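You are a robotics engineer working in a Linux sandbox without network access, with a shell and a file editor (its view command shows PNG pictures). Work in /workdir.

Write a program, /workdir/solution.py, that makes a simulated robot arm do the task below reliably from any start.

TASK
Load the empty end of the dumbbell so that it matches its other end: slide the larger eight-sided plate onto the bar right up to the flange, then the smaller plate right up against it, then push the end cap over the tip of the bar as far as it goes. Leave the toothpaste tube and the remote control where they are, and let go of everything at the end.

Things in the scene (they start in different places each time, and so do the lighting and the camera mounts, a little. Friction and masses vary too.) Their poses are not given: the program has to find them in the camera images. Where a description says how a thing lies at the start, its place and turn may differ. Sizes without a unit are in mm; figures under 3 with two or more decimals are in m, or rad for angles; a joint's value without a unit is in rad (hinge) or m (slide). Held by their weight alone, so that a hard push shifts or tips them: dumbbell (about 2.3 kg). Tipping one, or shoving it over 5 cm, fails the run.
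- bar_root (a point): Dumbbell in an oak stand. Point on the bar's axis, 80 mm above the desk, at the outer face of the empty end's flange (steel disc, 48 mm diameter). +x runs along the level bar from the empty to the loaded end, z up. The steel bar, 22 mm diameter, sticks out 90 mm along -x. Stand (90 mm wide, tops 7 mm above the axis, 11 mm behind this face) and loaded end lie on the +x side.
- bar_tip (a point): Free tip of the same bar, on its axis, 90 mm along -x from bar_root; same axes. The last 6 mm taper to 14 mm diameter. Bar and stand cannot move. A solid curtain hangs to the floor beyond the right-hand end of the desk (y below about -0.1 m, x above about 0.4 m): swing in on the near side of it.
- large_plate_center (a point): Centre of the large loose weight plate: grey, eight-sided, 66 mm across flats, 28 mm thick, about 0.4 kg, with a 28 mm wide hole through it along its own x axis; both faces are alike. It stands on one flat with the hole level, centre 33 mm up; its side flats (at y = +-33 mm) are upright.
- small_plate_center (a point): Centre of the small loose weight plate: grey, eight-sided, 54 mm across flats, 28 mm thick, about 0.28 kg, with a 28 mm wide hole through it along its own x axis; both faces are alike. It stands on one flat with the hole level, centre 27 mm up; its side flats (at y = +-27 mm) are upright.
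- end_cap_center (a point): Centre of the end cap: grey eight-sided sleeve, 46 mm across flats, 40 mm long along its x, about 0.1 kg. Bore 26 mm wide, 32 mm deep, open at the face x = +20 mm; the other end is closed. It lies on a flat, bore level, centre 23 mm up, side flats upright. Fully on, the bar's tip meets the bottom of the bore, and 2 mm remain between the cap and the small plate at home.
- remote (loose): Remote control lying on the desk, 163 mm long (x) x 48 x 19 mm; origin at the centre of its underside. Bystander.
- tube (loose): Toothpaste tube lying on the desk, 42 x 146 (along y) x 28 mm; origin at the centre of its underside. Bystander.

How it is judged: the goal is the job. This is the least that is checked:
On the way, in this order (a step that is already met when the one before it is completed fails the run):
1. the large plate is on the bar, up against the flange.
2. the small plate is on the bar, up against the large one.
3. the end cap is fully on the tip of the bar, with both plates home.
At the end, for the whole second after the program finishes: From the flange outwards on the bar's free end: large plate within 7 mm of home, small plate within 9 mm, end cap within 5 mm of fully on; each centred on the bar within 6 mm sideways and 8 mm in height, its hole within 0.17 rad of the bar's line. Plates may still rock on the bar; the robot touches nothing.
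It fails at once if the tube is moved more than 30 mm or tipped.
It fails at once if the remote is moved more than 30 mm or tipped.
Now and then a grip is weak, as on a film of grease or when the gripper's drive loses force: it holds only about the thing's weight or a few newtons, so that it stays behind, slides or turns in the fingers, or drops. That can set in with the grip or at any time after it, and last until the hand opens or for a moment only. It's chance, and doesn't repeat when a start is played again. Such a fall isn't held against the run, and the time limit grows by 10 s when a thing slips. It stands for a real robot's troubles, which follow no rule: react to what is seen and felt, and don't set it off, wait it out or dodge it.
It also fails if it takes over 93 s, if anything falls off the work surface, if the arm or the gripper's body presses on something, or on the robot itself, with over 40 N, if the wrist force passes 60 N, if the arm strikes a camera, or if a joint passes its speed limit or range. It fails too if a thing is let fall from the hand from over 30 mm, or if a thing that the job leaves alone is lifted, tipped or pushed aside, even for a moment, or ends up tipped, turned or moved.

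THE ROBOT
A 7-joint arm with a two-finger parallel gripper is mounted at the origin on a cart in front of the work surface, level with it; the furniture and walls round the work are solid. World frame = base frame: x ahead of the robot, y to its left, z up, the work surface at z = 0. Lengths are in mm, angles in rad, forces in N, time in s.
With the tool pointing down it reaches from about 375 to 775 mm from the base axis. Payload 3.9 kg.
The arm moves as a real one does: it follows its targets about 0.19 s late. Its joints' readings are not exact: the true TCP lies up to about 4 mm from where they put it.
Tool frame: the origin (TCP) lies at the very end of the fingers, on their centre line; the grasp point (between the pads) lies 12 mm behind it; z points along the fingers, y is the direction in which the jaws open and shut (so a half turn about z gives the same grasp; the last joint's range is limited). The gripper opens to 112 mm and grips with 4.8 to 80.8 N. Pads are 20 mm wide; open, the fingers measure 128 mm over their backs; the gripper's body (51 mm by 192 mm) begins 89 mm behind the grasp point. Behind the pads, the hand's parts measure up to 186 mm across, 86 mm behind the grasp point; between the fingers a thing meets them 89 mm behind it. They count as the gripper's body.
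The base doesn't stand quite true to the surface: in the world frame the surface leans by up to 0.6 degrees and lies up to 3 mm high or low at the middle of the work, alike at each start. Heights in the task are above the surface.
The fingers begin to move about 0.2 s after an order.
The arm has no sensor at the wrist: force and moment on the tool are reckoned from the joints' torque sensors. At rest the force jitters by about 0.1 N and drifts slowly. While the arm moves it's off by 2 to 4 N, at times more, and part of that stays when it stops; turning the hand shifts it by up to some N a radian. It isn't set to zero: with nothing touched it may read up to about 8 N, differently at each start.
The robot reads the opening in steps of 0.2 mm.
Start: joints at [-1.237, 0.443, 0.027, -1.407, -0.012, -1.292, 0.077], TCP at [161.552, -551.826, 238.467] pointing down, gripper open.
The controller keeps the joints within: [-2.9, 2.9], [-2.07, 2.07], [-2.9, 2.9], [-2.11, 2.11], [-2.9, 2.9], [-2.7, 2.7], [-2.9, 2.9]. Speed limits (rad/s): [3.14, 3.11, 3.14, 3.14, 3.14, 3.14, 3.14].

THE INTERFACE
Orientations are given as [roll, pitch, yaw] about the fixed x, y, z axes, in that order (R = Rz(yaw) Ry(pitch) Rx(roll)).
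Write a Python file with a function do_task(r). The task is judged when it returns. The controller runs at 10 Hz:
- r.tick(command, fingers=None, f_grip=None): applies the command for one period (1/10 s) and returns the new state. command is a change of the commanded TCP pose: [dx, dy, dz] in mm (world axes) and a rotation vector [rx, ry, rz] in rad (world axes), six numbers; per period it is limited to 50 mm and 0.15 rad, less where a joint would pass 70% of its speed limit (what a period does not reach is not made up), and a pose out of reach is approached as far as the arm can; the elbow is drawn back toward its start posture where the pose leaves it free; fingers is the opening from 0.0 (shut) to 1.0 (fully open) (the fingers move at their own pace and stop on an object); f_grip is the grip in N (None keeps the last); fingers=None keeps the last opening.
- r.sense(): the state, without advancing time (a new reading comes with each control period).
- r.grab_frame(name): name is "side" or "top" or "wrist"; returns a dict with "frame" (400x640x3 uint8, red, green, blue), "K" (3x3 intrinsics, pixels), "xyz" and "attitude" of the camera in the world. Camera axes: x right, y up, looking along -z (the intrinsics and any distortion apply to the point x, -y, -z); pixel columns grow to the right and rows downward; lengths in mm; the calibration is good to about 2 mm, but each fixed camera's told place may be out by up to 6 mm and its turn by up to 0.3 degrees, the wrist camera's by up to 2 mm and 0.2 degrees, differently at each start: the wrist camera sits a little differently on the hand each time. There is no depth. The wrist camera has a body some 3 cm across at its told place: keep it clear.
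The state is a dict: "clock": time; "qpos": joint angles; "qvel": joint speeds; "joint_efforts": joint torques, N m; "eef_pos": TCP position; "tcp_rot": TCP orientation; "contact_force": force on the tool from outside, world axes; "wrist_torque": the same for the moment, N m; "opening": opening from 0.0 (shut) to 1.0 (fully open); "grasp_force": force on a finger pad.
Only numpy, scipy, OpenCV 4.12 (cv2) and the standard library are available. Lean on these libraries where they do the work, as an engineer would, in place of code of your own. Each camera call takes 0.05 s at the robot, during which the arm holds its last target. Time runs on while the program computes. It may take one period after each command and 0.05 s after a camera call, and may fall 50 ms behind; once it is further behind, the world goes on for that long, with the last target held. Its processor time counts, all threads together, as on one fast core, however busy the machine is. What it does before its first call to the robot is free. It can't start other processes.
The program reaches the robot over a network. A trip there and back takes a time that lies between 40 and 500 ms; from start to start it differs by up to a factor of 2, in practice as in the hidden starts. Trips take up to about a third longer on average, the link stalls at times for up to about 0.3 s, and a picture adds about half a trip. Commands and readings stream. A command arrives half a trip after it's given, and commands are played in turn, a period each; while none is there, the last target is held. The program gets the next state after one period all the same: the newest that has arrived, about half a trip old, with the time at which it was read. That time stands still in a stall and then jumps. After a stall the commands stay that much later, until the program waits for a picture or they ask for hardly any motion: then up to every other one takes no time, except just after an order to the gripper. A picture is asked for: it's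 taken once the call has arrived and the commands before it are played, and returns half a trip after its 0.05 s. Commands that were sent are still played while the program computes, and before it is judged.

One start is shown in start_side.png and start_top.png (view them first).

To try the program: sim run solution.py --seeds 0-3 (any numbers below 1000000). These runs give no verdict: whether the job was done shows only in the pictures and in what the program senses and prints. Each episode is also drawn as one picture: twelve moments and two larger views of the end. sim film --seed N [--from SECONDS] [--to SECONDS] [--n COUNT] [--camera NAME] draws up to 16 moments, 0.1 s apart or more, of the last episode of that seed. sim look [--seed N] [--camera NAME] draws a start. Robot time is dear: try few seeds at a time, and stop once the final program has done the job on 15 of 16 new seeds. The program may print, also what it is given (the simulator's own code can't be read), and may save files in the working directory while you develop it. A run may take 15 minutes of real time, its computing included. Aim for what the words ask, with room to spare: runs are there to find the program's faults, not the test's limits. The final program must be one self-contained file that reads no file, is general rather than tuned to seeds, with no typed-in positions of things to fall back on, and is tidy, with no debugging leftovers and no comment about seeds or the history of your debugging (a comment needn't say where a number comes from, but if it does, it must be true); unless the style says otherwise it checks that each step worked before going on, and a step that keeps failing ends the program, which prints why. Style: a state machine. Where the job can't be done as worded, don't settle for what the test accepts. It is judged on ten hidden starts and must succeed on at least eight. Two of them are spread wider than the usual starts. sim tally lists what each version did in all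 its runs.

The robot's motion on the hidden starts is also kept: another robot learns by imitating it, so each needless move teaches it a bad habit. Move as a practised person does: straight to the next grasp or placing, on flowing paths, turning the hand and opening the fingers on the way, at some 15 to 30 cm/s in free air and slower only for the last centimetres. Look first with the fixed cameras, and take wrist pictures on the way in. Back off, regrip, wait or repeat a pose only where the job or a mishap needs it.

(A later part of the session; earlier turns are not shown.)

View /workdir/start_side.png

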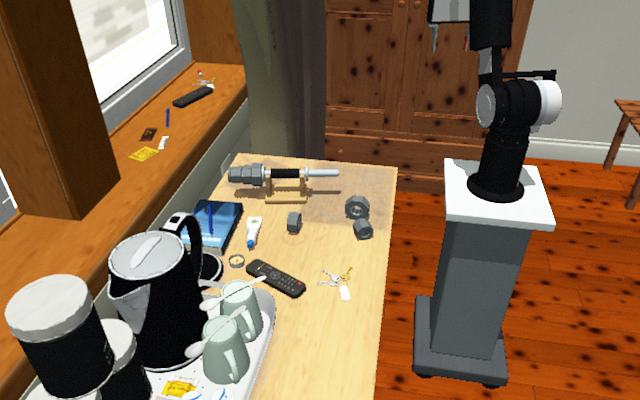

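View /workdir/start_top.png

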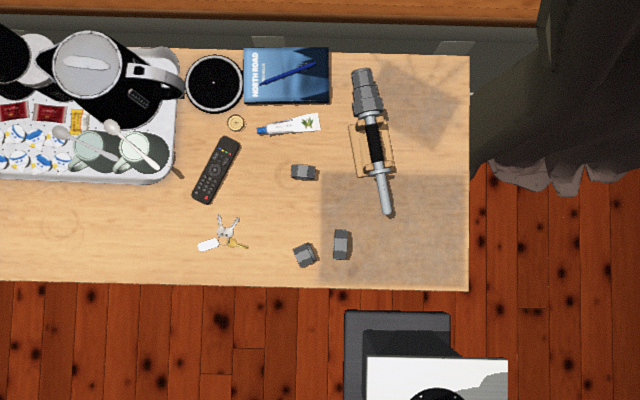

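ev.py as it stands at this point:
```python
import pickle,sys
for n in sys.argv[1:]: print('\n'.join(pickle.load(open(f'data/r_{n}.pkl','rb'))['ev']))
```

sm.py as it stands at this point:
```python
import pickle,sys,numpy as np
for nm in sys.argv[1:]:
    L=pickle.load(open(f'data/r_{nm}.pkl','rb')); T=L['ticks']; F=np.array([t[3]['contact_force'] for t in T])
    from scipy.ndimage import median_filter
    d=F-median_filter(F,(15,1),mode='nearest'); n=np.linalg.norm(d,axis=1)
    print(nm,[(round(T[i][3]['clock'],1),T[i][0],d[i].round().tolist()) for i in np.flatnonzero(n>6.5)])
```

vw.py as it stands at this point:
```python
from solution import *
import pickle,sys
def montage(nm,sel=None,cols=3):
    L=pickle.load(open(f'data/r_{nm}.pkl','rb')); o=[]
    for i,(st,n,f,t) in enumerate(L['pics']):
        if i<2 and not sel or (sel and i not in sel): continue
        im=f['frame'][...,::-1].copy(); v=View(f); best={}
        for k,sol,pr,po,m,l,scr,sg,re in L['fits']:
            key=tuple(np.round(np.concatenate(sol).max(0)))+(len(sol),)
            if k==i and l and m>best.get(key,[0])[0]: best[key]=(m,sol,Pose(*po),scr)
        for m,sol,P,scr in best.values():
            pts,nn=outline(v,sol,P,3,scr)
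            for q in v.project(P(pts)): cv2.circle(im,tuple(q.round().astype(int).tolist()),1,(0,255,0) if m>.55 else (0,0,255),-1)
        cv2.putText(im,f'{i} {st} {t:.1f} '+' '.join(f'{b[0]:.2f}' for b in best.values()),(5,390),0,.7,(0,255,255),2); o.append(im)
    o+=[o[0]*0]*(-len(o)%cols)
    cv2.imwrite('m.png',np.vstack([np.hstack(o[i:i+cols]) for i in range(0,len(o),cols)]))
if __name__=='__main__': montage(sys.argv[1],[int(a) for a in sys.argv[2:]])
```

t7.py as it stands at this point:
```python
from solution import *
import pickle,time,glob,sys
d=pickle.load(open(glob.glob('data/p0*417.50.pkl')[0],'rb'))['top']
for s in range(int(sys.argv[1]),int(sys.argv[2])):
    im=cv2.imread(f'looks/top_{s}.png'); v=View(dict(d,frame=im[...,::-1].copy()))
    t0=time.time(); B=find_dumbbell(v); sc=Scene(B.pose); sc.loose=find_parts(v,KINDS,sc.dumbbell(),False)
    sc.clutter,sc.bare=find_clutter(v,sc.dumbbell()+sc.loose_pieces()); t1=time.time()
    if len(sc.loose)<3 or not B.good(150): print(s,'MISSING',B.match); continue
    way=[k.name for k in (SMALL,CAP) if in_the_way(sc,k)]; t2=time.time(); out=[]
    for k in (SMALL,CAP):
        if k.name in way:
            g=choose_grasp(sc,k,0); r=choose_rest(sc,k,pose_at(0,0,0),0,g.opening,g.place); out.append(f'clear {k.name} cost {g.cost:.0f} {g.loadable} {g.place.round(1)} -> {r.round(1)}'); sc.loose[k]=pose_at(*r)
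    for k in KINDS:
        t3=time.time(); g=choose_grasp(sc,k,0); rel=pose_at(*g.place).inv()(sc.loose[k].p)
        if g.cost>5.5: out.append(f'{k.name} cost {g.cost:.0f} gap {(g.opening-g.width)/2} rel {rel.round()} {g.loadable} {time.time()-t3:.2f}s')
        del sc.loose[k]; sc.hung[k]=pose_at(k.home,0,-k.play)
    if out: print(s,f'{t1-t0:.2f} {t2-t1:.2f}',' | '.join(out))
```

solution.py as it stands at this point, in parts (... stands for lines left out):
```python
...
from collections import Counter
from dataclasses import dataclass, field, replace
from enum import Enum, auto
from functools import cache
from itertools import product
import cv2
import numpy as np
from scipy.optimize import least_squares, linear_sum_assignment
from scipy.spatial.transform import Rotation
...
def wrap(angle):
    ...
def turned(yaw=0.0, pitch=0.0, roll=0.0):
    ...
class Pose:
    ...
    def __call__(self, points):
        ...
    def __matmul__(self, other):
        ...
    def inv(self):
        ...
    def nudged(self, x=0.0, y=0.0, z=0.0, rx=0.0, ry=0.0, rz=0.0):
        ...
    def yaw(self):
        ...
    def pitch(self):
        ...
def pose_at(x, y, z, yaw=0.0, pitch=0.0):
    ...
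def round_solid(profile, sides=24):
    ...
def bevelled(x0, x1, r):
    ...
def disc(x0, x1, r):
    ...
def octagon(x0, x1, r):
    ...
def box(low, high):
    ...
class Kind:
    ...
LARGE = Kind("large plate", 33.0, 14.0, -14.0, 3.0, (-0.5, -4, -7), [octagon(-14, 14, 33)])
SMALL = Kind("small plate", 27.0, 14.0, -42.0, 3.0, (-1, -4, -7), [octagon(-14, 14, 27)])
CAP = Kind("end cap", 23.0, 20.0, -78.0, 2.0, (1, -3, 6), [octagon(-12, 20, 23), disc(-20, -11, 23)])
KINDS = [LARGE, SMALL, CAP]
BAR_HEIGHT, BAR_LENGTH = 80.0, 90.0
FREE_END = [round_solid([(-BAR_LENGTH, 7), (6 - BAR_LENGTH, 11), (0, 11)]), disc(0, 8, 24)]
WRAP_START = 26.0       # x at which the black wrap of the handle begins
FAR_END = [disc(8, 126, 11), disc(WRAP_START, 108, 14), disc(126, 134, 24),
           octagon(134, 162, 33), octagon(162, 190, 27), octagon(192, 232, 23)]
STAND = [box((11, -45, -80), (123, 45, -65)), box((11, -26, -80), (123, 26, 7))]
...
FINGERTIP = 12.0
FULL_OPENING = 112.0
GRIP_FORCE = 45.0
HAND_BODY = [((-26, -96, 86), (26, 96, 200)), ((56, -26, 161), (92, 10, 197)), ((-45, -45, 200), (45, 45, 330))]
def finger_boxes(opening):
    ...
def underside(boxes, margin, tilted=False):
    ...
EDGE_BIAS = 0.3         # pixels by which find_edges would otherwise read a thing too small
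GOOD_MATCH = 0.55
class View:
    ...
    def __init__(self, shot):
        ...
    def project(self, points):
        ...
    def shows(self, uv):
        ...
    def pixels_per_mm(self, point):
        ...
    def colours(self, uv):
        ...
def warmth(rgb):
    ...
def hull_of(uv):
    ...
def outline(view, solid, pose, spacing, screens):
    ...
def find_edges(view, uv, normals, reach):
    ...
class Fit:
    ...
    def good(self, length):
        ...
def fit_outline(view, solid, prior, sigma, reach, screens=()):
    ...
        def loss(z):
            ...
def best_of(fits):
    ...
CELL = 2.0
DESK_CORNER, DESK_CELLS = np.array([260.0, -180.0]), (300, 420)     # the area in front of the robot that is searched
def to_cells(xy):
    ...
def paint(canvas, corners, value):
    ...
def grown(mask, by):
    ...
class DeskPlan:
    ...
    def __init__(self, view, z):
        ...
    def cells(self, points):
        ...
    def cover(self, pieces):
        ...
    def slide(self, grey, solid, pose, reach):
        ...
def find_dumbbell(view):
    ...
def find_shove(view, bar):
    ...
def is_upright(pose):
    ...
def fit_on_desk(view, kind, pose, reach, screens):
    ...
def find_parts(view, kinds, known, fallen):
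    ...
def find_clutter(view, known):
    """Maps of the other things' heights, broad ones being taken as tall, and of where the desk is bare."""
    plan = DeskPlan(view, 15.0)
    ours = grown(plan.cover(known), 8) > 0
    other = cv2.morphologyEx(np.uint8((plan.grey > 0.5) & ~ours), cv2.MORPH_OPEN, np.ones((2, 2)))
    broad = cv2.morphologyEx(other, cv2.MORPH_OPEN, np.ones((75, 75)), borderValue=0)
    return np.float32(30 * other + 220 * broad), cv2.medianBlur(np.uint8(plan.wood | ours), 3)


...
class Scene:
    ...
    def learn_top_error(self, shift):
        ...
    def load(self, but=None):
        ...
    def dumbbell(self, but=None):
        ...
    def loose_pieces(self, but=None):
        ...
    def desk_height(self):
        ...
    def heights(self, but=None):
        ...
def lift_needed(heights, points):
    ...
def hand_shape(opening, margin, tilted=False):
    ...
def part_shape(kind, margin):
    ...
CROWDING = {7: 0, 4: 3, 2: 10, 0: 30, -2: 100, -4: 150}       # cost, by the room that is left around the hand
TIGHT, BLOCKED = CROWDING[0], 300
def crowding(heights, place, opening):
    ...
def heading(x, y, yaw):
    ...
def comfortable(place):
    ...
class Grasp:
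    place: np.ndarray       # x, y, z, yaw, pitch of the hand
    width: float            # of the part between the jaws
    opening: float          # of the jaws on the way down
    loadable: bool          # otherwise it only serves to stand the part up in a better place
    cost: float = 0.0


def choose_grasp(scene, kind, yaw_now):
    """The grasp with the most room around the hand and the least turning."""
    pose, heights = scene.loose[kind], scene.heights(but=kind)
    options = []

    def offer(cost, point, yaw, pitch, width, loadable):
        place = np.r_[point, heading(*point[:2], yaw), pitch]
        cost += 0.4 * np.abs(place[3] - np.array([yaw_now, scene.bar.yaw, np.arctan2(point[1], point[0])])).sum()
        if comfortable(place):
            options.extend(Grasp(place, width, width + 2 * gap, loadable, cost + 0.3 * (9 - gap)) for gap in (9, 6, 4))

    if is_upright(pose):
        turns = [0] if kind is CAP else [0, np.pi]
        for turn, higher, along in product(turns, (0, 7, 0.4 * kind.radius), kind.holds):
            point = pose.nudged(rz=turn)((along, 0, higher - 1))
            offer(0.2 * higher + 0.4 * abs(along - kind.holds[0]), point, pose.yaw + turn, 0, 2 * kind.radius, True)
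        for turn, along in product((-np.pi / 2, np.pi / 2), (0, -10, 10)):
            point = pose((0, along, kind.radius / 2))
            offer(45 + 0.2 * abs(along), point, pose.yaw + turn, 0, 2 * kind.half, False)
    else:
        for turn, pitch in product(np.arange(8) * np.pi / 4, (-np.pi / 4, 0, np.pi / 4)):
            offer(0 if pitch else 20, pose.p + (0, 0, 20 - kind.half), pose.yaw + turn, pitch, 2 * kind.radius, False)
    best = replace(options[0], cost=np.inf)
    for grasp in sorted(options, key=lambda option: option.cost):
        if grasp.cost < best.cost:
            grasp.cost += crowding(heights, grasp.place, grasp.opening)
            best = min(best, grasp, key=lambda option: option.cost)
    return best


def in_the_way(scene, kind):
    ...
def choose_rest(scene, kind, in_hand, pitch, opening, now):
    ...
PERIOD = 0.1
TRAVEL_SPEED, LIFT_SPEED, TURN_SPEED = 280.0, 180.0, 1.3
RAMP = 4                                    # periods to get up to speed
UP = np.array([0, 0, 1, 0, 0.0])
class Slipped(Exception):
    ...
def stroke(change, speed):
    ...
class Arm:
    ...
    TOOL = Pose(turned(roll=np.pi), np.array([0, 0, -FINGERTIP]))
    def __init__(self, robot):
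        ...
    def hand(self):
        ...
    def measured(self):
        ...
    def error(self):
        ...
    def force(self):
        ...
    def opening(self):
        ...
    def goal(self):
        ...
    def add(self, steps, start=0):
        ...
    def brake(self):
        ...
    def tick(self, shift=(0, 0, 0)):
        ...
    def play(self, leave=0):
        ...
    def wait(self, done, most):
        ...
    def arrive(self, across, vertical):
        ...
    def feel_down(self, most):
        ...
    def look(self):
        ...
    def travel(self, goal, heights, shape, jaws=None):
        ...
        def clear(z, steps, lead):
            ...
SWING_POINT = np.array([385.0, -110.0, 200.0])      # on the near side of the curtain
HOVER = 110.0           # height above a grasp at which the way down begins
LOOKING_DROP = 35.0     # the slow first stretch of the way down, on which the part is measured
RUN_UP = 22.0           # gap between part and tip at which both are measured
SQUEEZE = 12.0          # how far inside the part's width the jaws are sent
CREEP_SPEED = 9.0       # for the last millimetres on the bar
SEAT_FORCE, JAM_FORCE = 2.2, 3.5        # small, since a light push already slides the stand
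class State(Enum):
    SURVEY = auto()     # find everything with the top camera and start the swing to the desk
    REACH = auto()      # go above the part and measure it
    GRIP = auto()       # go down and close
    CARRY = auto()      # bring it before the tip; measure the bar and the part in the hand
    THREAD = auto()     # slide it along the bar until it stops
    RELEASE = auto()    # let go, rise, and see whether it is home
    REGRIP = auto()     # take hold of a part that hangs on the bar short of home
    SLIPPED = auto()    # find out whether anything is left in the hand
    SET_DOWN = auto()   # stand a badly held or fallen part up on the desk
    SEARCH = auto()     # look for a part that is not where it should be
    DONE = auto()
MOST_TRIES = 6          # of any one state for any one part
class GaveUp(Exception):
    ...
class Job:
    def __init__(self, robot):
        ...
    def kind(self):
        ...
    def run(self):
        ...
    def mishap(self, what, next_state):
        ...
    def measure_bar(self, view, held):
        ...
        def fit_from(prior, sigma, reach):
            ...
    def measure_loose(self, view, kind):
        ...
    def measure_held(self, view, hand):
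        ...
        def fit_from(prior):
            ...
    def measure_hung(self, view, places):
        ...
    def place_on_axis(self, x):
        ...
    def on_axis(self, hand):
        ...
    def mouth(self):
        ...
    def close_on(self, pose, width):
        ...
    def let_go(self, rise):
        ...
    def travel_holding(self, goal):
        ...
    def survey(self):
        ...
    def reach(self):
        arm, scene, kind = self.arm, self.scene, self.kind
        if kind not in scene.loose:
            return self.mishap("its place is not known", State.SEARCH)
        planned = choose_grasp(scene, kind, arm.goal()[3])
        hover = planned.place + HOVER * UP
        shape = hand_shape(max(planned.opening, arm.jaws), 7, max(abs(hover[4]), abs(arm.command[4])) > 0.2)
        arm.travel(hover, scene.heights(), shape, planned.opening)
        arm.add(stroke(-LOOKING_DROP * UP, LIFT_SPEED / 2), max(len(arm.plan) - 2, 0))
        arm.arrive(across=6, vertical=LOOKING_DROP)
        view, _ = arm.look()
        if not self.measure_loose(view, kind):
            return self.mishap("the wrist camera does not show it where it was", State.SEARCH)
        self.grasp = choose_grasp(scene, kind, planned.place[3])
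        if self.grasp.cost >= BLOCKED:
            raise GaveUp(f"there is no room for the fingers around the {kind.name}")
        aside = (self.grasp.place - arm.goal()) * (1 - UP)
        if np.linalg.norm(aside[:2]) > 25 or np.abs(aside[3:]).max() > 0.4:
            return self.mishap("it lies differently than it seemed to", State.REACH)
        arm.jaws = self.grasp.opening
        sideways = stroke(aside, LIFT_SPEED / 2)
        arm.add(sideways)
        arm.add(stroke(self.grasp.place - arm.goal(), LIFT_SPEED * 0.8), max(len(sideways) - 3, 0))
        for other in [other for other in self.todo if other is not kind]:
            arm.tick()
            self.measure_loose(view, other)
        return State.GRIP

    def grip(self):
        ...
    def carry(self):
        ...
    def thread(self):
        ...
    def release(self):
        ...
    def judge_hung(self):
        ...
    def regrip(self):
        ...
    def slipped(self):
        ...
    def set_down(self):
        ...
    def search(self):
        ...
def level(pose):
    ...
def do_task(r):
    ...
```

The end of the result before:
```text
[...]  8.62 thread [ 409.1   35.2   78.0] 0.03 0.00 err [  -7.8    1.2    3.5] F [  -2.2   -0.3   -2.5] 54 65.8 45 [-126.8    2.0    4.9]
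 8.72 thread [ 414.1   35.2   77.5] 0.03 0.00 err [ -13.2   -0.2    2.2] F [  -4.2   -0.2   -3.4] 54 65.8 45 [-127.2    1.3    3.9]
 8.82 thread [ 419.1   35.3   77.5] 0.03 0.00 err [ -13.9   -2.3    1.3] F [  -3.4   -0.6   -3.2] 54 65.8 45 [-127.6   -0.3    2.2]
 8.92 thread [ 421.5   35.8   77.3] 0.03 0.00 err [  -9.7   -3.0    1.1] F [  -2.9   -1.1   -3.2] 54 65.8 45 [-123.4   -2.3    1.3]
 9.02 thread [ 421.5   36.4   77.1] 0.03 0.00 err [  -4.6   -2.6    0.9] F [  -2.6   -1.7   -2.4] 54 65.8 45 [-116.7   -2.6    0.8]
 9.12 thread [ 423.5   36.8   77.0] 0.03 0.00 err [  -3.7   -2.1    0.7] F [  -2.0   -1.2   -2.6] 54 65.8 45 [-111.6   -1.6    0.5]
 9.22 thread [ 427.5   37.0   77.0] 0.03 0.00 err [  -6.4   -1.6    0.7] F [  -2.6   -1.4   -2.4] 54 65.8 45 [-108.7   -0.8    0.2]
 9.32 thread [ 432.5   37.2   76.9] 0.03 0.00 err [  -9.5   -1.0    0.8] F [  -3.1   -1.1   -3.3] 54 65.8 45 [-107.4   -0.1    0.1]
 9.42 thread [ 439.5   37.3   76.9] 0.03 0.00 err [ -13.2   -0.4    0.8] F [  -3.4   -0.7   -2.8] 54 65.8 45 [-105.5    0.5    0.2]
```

```bash
cd /workdir; python3 -c "
import pickle,numpy as np,glob
for p in sorted(glob.glob('data/r_*')):
    T=pickle.load(open(p,'rb'))['ticks']; g=[(round(t[3]['clock'],1),round(t[3]['grasp_force'])) for t in T if t[0] in('carry','thread') and abs(t[3]['grasp_force']-45)>4]
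    if g: print(p,g[:12],len(g))
"
cat > mkdev.py <<'E'
import sys
faults=sys.argv[1] if len(sys.argv)>1 else '[]'
open('dev.py','w').write(open('solution.py').read()+open('devtail.py').read()+f'''
_F={faults}   # (part index, state, tick in state, ticks open)
_N=Counter(); _OPEN=[0,0]
def _HOOK(s,c,f,g):
    k=KINDS.index(s.job.kind); _N[k,s.st]+=1
    for a,b,t,n in _F:
        if (a,b,t)==(k,s.st,_N[k,s.st]): _OPEN[:]=n,(2*s.job.kind.radius+3)/112; print('inject',a,b,t,s.job.arm.state['clock'])
    if _OPEN[0]>0: _OPEN[0]-=1; f=_OPEN[1]
    return c,f,g
''')
E
python3 mkdev.py "[(0,'carry',8,3),(1,'carry',1,3),(2,'carry',8,3)]"; sim run dev.py --seeds 20
```

```text
data/r_406.34.pkl [(22.8, 32), (22.9, 31), (23.0, 31), (23.1, 31), (23.2, 31), (23.3, 31), (23.4, 31), (23.5, 31), (23.6, 31), (23.7, 31), (23.8, 31), (23.9, 31)] 33
data/r_418.65.pkl [(6.2, 36), (6.3, 33), (6.4, 33)] 3
seed 20: ran (58.49 s, 0.98 s of it while the program computed)
  peaks (forces smoothed over 0.04 s; joint_speed as a share of its limit): {'wrist_N': 7.84, 'joint_speed': 0.52}
  printed:
    inject 0 carry 8 7.125
    7.8 s, large plate: it slipped in the fingers
    19.3 s, small plate: it lies differently than it seemed to
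    inject 1 carry 1 24.0667
    24.8 s, small plate: it slipped in the fingers
    29.2 s, small plate: it lies differently than it seemed to
    inject 2 carry 8 45.7583
    46.5 s, end cap: it slipped in the fingers
    Traceback (most recent call last):
      File "/workdir/dev.py", line 1151, in do_task
        try: j.run(); print('DONE',round(j.arm.state['clock'],1))
             ~~~~~^^
      File "/workdir/dev.py", line 796, in run
        state = getattr(self, state.name.lower())()
      File "/workdir/dev.py", line 1139, in w
        k=len(_LOG['fits']); out=m(*a)
                                 ~^^^^
      File "/workdir/dev.py", line 1027, in release
        return self.judge_hung()
               ~~~~~~~~~~~~~~~^^
      File "/workdir/dev.py", line 1036, in judge_hung
        self.arm.play()
        ~~~~~~~~~~~~~^^
      File "/workdir/dev.py", line 663, in play
        self.tick()
        ~~~~~~~~~^^
      File "/workdir/dev.py", line 657, in tick
        self.state = self.robot.tick([*after.p - before.p, *turn], self.jaws / FULL_OPENING, GRIP_FORCE)
                     ~~~~~~~~~~~~~~~^^^^^^^^^^^^^^^^^^^^^^^^^^^^^^^^^^^^^^^^^^^^^^^^^^^^^^^^^^^^^^^^^^^^
      File "/workdir/dev.py", line 1122, in tick
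        if _HOOK: c,f,g=_HOOK(s,c,f,g)
                        ~~~~~^^^^^^^^^
      File "/workdir/dev.py", line 1163, in _HOOK
        k=KINDS.index(s.job.kind); _N[k,s.st]+=1
                      ^^^^^^^^^^
      File "/workdir/dev.py", line 787, in kind
        return (self.to_clear + self.todo)[0]
               ~~~~~~~~~~~~~~~~~~~~~~~~~~~^^^
    IndexError: list index out of range
    
    log 423.79
seed 20 drawn, picture: /workdir/pics/film_29_20.png
1 run
```

```bash
cd /workdir; sed -i 's/k=KINDS.index(s.job.kind);/k=KINDS.index(s.job.kind) if s.job.todo else 9;/' mkdev.py; python3 ev.py 423.79; python3 sm.py 423.79; python3 vw.py 423.79 3 4 5 7 8 9 10 11 12 13 14 15;  python3 ev.py 406.34 | tail -9
```

View /workdir/m.png

View /workdir/pics/film_29_20.png

```text
0.0 survey large plate
2.4 reach large plate
     measure_loose large plate True [(0.94, 204)] [519.1 303.2  33. ] yaw 1.780 pitch -0.000 roll 0.000
     measure_loose small plate True [(0.88, 228)] [669.2 235.6  27. ] yaw 3.005 pitch -0.000 roll 0.000
     measure_loose end cap True [(0.87, 192), (0.45, 190), (0.7, 194), (0.47, 192)] [402.  265.6  23. ] yaw -2.373 pitch -0.000 roll 0.000
     grasp [519.03 303.68  32.    -1.36   0.  ] open 84.0 True
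5.0 grip large plate
     in_hand [-0.4  0.  -0. ] opening 65.8
6.4 carry large plate
7.8 slipped large plate
8.0 search large plate
     measure_hung  False [(0.0, 132), (0.0, 132), (0.0, 156), (0.0, 160), (0.0, 150)]  bar [503.5  92.3  80. ]
9.1 reach large plate
     measure_loose large plate True [(0.97, 202)] [405.2 142.4  33. ] yaw 2.400 pitch -0.000 roll 0.000
     measure_loose end cap False [(0.99, 26), (0.77, 26), (0.96, 26), (0.0, 0)] [401.  267.8  23. ] yaw -2.378 pitch -0.000 roll 0.000
     grasp [404.85 142.76  32.    -0.74   0.  ] open 84.0 True
11.3 grip large plate
     in_hand [ 0.3  0.  -0.5] opening 65.8
12.6 carry large plate
     measure_held  True [(0.92, 144)] [ 0.2 -0.4 -1.2] yaw -0.000 pitch -0.002 roll 0.005
     measure_bar  True [(0.97, 176)] [505.8  94.2  81.4] yaw 0.224 pitch -0.000 roll 0.000
14.1 thread large plate
16.5 release large plate
     measure_hung  True [(0.96, 133)] [-15.4  -0.3  -3.8] yaw -0.018 pitch -0.003 roll -0.005 bar [505.8  94.2  81.4]
17.5 reach small plate
     measure_loose small plate True [(0.95, 173)] [667.1 234.2  28.4] yaw 3.001 pitch -0.000 roll 0.000
     grasp [671.03 233.6   34.45   3.     0.  ] open 62.0 True
19.3 reach small plate
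     measure_loose small plate True [(0.89, 174)] [667.1 234.3  28.4] yaw 2.996 pitch -0.000 roll 0.000
     grasp [671.07 233.71  34.45   3.     0.  ] open 62.0 True
22.8 grip small plate
     in_hand [ 2.1 -0.  -6.2] opening 53.8
24.1 carry small plate
24.8 slipped small plate
25.0 search small plate
     measure_hung  False [(0.0, 54), (0.0, 50), (0.0, 53), (0.0, 52), (0.0, 74)]  bar [505.3  94.1  81.4]
26.1 reach small plate
     measure_loose small plate True [(0.96, 173)] [669.5 234.1  28.4] yaw -0.152 pitch -0.000 roll 0.000
     grasp [673.45 233.45  34.45   2.99   0.  ] open 62.0 True
29.2 reach small plate
     measure_loose small plate True [(0.9, 174)] [669.5 234.1  28.4] yaw -0.153 pitch -0.000 roll 0.000
     grasp [673.44 233.47  34.45   2.99   0.  ] open 62.0 True
32.7 grip small plate
     in_hand [ 2.6 -0.  -6.5] opening 53.8
34.0 carry small plate
     measure_held  True [(0.91, 155)] [ 2.8 -0.4 -5.1] yaw 0.001 pitch 0.009 roll -0.002
     measure_bar  True [(0.98, 144)] [505.6  94.5  81.2] yaw 0.225 pitch -0.000 roll 0.000
37.2 thread small plate
39.3 release small plate
     measure_hung  True [(0.96, 82)] [-42.7  -1.   -3.8] yaw -0.000 pitch 0.002 roll -0.020 bar [505.4  94.4  81.2]
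40.3 reach end cap
     measure_loose end cap True [(0.78, 170), (0.53, 174), (0.65, 174), (0.39, 174)] [401.  267.8  24.2] yaw -2.357 pitch -0.000 roll 0.000
     grasp [400.29 267.09  23.23  -2.36   0.  ] open 64.0 True
43.3 grip end cap
     in_hand [-2.3 -0.   1.6] opening 45.7
45.1 carry end cap
46.5 slipped end cap
46.7 search end cap
     measure_hung  False [(0.0, 130), (0.0, 132), (0.0, 154), (0.0, 156)]  bar [505.4  94.4  81.2]
48.3 reach end cap
     measure_loose end cap True [(0.77, 172), (0.52, 174), (0.67, 170), (0.51, 172)] [388.8 211.5  24.2] yaw -1.824 pitch -0.000 roll 0.000
     grasp [388.52 210.49  23.23  -1.82   0.  ] open 64.0 True
50.1 grip end cap
     in_hand [-1.3 -0.  -0.4] opening 45.7
51.8 carry end cap
     measure_held  True [(0.89, 123)] [-2.  -0.4 -2.4] yaw -0.012 pitch 0.018 roll -0.000
     measure_bar  True [(0.97, 92)] [505.8  94.4  81.5] yaw 0.227 pitch -0.000 roll 0.000
54.1 thread end cap
56.0 release end cap
     measure_hung  True [(0.91, 114)] [-77.6  -0.2  -3. ] yaw 0.010 pitch -0.021 roll -0.022 bar [506.3  94.5  81.5]
423.79 []
     grasp [464.92 221.8   20.39   1.13   0.  ] open 64.0 True
21.0 grip end cap
     in_hand [ 0.2 -0.  -0.4] opening 45.7
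22.6 carry end cap
     measure_held  True [(0.91, 126)] [-0.2  0.9 -0.4] yaw 0.001 pitch -0.010 roll 0.003
     measure_bar  True [(0.99, 91)] [518.3  58.9  78.4] yaw 0.075 pitch -0.000 roll 0.000
24.1 thread end cap
26.1 release end cap
     measure_hung  True [(0.92, 117)] [-78.1  -0.7  -2.2] yaw -0.022 pitch -0.035 roll -0.052 bar [518.1  58.9  78.4]
```

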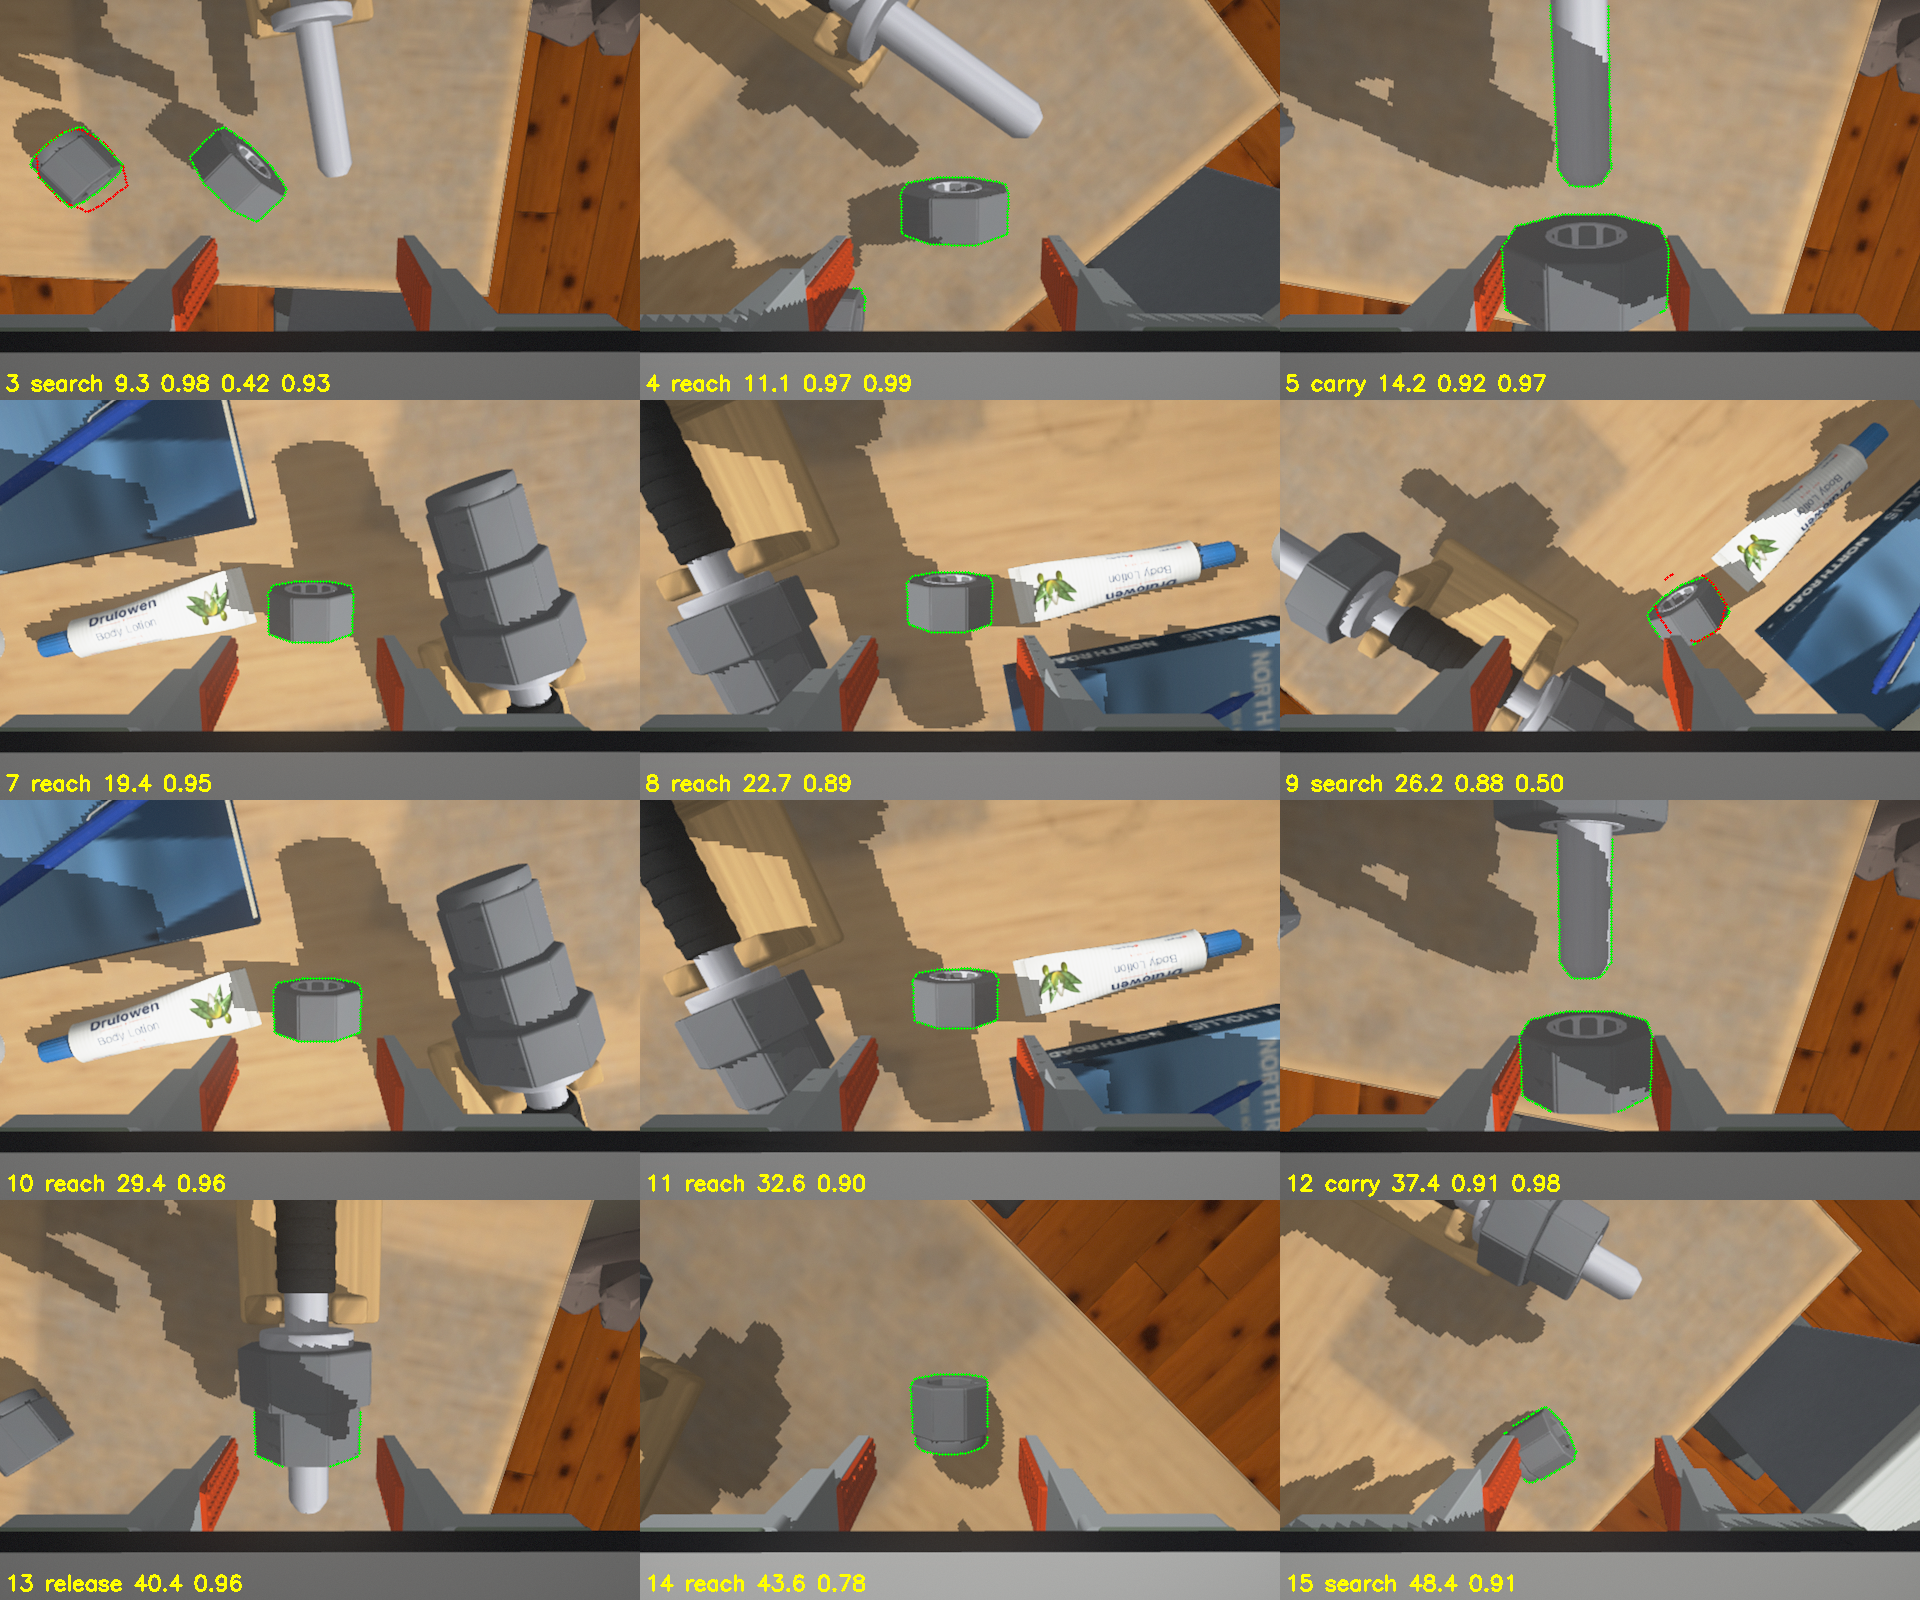

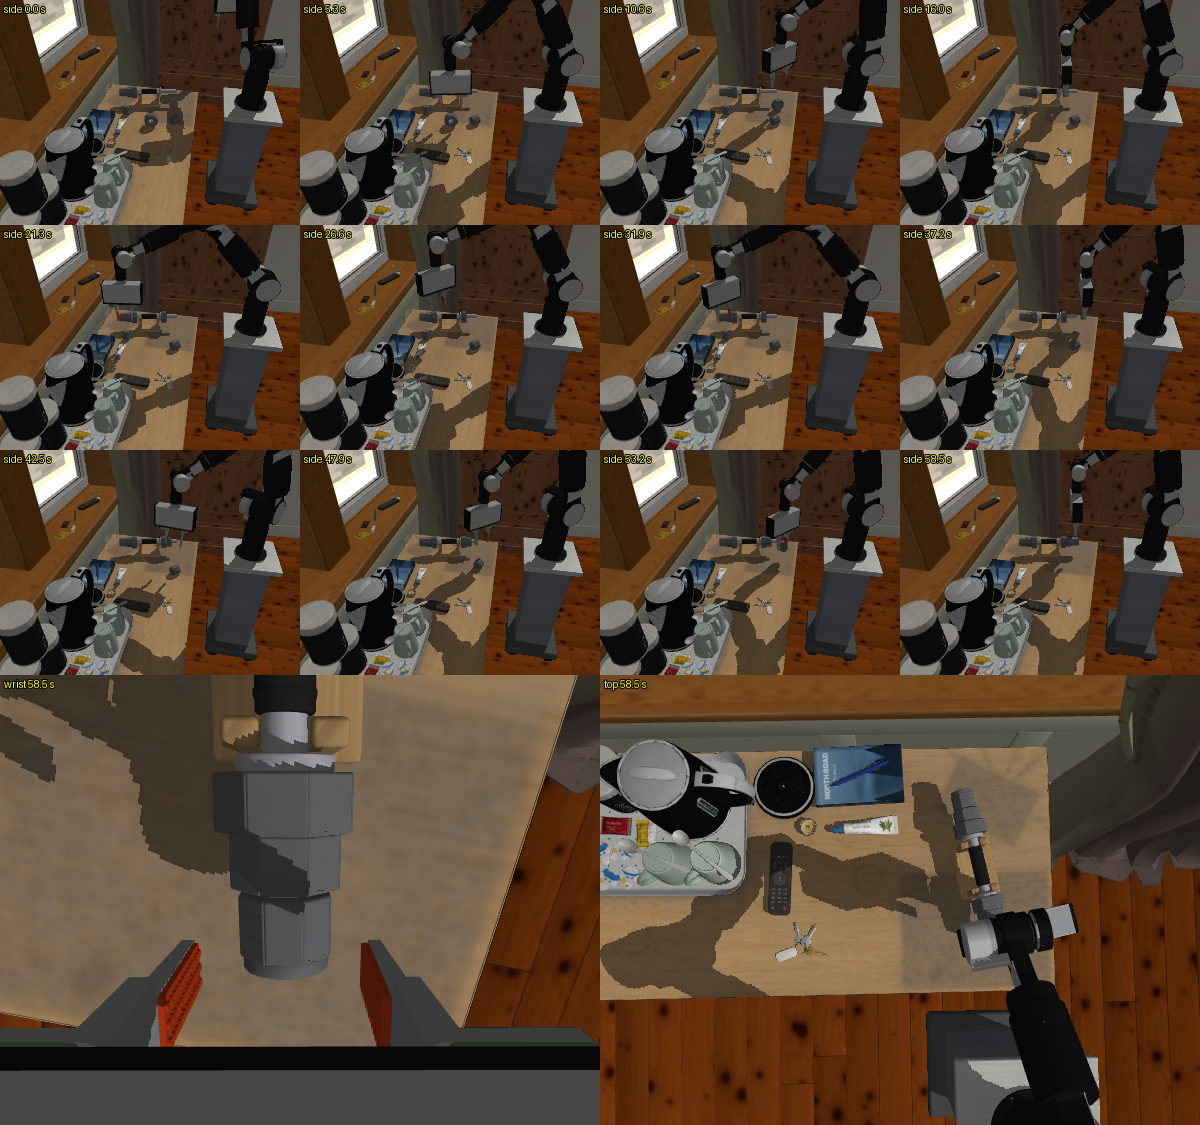

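```bash
cd /workdir; cat > t9.py <<'E'
from solution import *
import pickle,glob
D=[]
for p in glob.glob('data/r_*'):
    L=pickle.load(open(p,'rb'))
    for k,sol,pr,po,m,l,scr,sg,re in L['fits']:
        if k>1 and len(sol)==2 and sol[0].shape[0]==64 and m>.77 and l>110 and L['pics'][k][0] in('reach','release'): D.append((View(L['pics'][k][2]),Pose(*po),scr))
print(len(D))
for r in (22,22.5,23):
  for x in (-12,-13):
    sol=[octagon(x,20,23),disc(-20,-11,r)]
    print(r,x,np.mean([fit_outline(v,sol,P,(3,3,3,0,0,.05),3,s).match for v,P,s in D]).round(3))
E
python3 t9.py
python3 - <<'E'
s=open('solution.py').read()
def rep(a,b):
    global s
    assert s.count(a)==1,(s.count(a),a); s=s.replace(a,b)
rep("def choose_grasp(scene, kind, yaw_now):","def choose_grasp(scene, kind, yaw_now, planned=None):")
rep('''and the least turning."""
    pose''','''and the least turning; like the planned one, if any will do."""
    pose''')
rep('''        if comfortable(place):
            options''','''        if planned and np.abs(place - planned.place)[3:].max() > 0.4:
            cost += TIGHT
        if comfortable(place):
            options''')
rep("choose_grasp(scene, kind, planned.place[3])","choose_grasp(scene, kind, planned.place[3], planned)")
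rep("grown(plan.cover(known), 8) > 0","grown(plan.cover(known), 6) > 0")
open('solution.py','w').write(s)
E
OMP_NUM_THREADS=1 python3 t7.py 0 200
cat >> mkdev.py <<'E'
if len(sys.argv)>2: open('dev.py','a').write(f'''
_TOP={sys.argv[2]}
_carry=Job.carry
def _c(self):
    k=KINDS.index(self.kind)
    if k not in _TOP: return _carry(self)
    p=_TOP.pop(k); a=self.arm
    r=choose_rest(self.scene,self.kind,self.in_hand,p,self.grasp.opening,a.goal())+3*UP
    self.travel_holding(r); a.arrive(4,3); self.let_go(60); a.play(); print('toppled',a.state['clock'])
    a.add(stroke(-a.command*(0,0,0,0,1),100)); a.add(stroke(40*UP,100)); a.play(); a.jaws=2*self.kind.radius-12
    raise Slipped
Job.carry=_c
''')
E
python3 mkdev.py "[(1,'thread',12,5)]" "{0:0.8,2:-0.95}"; sim run dev.py --seeds 21
```

```text
58
22 -12 0.939
22 -13 0.926
22.5 -12 0.965
22.5 -13 0.955
23 -12 0.937
23 -13 0.938
5 0.31 0.00 clear small plate cost 35 True [460.9 214.5  26.   -1.9   0. ] -> [470. 270.  27.  -1.   0.]
20 0.25 0.03 small plate cost 17 gap 4.0 rel [ 4.  0. -6.] True 0.01s
65 0.26 0.00 clear end cap cost 47 False [500.4 190.4  34.5  -1.3   0. ] -> [560.  270.   23.   -1.1   0. ]
143 0.32 0.00 clear small plate cost 49 False [460.6 182.6  40.5   1.6   0. ] -> [440.  240.   27.    0.5   0. ]
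189 0.28 0.01 end cap cost 9 gap 9.0 rel [-6. -0.  1.] True 0.01s
191 0.25 0.01 end cap cost 6 gap 4.0 rel [3. 0. 1.] True 0.01s
seed 21: ran (82.98 s, 1.21 s of it while the program computed)
  peaks (forces smoothed over 0.04 s; joint_speed as a share of its limit): {'wrist_N': 32.82, 'joint_speed': 0.69}
  printed:
    toppled 9.0667
    10.2 s, large plate: it slipped in the fingers
    inject 1 thread 12 34.325
    35.2 s, small plate: it slipped in the fingers
    37.0 s, small plate: it hangs 42 mm short of home
    42.3 s, small plate: it hangs 4 mm short of home
    toppled 51.6583
    52.9 s, end cap: it slipped in the fingers
    56.4 s, end cap: the wrist camera does not show it where it was
    62.3 s, end cap: the wrist camera does not show it where it was
    DONE 81.6
    log 416.28
seed 21 drawn, picture: /workdir/pics/film_30_21.png
1 run
```

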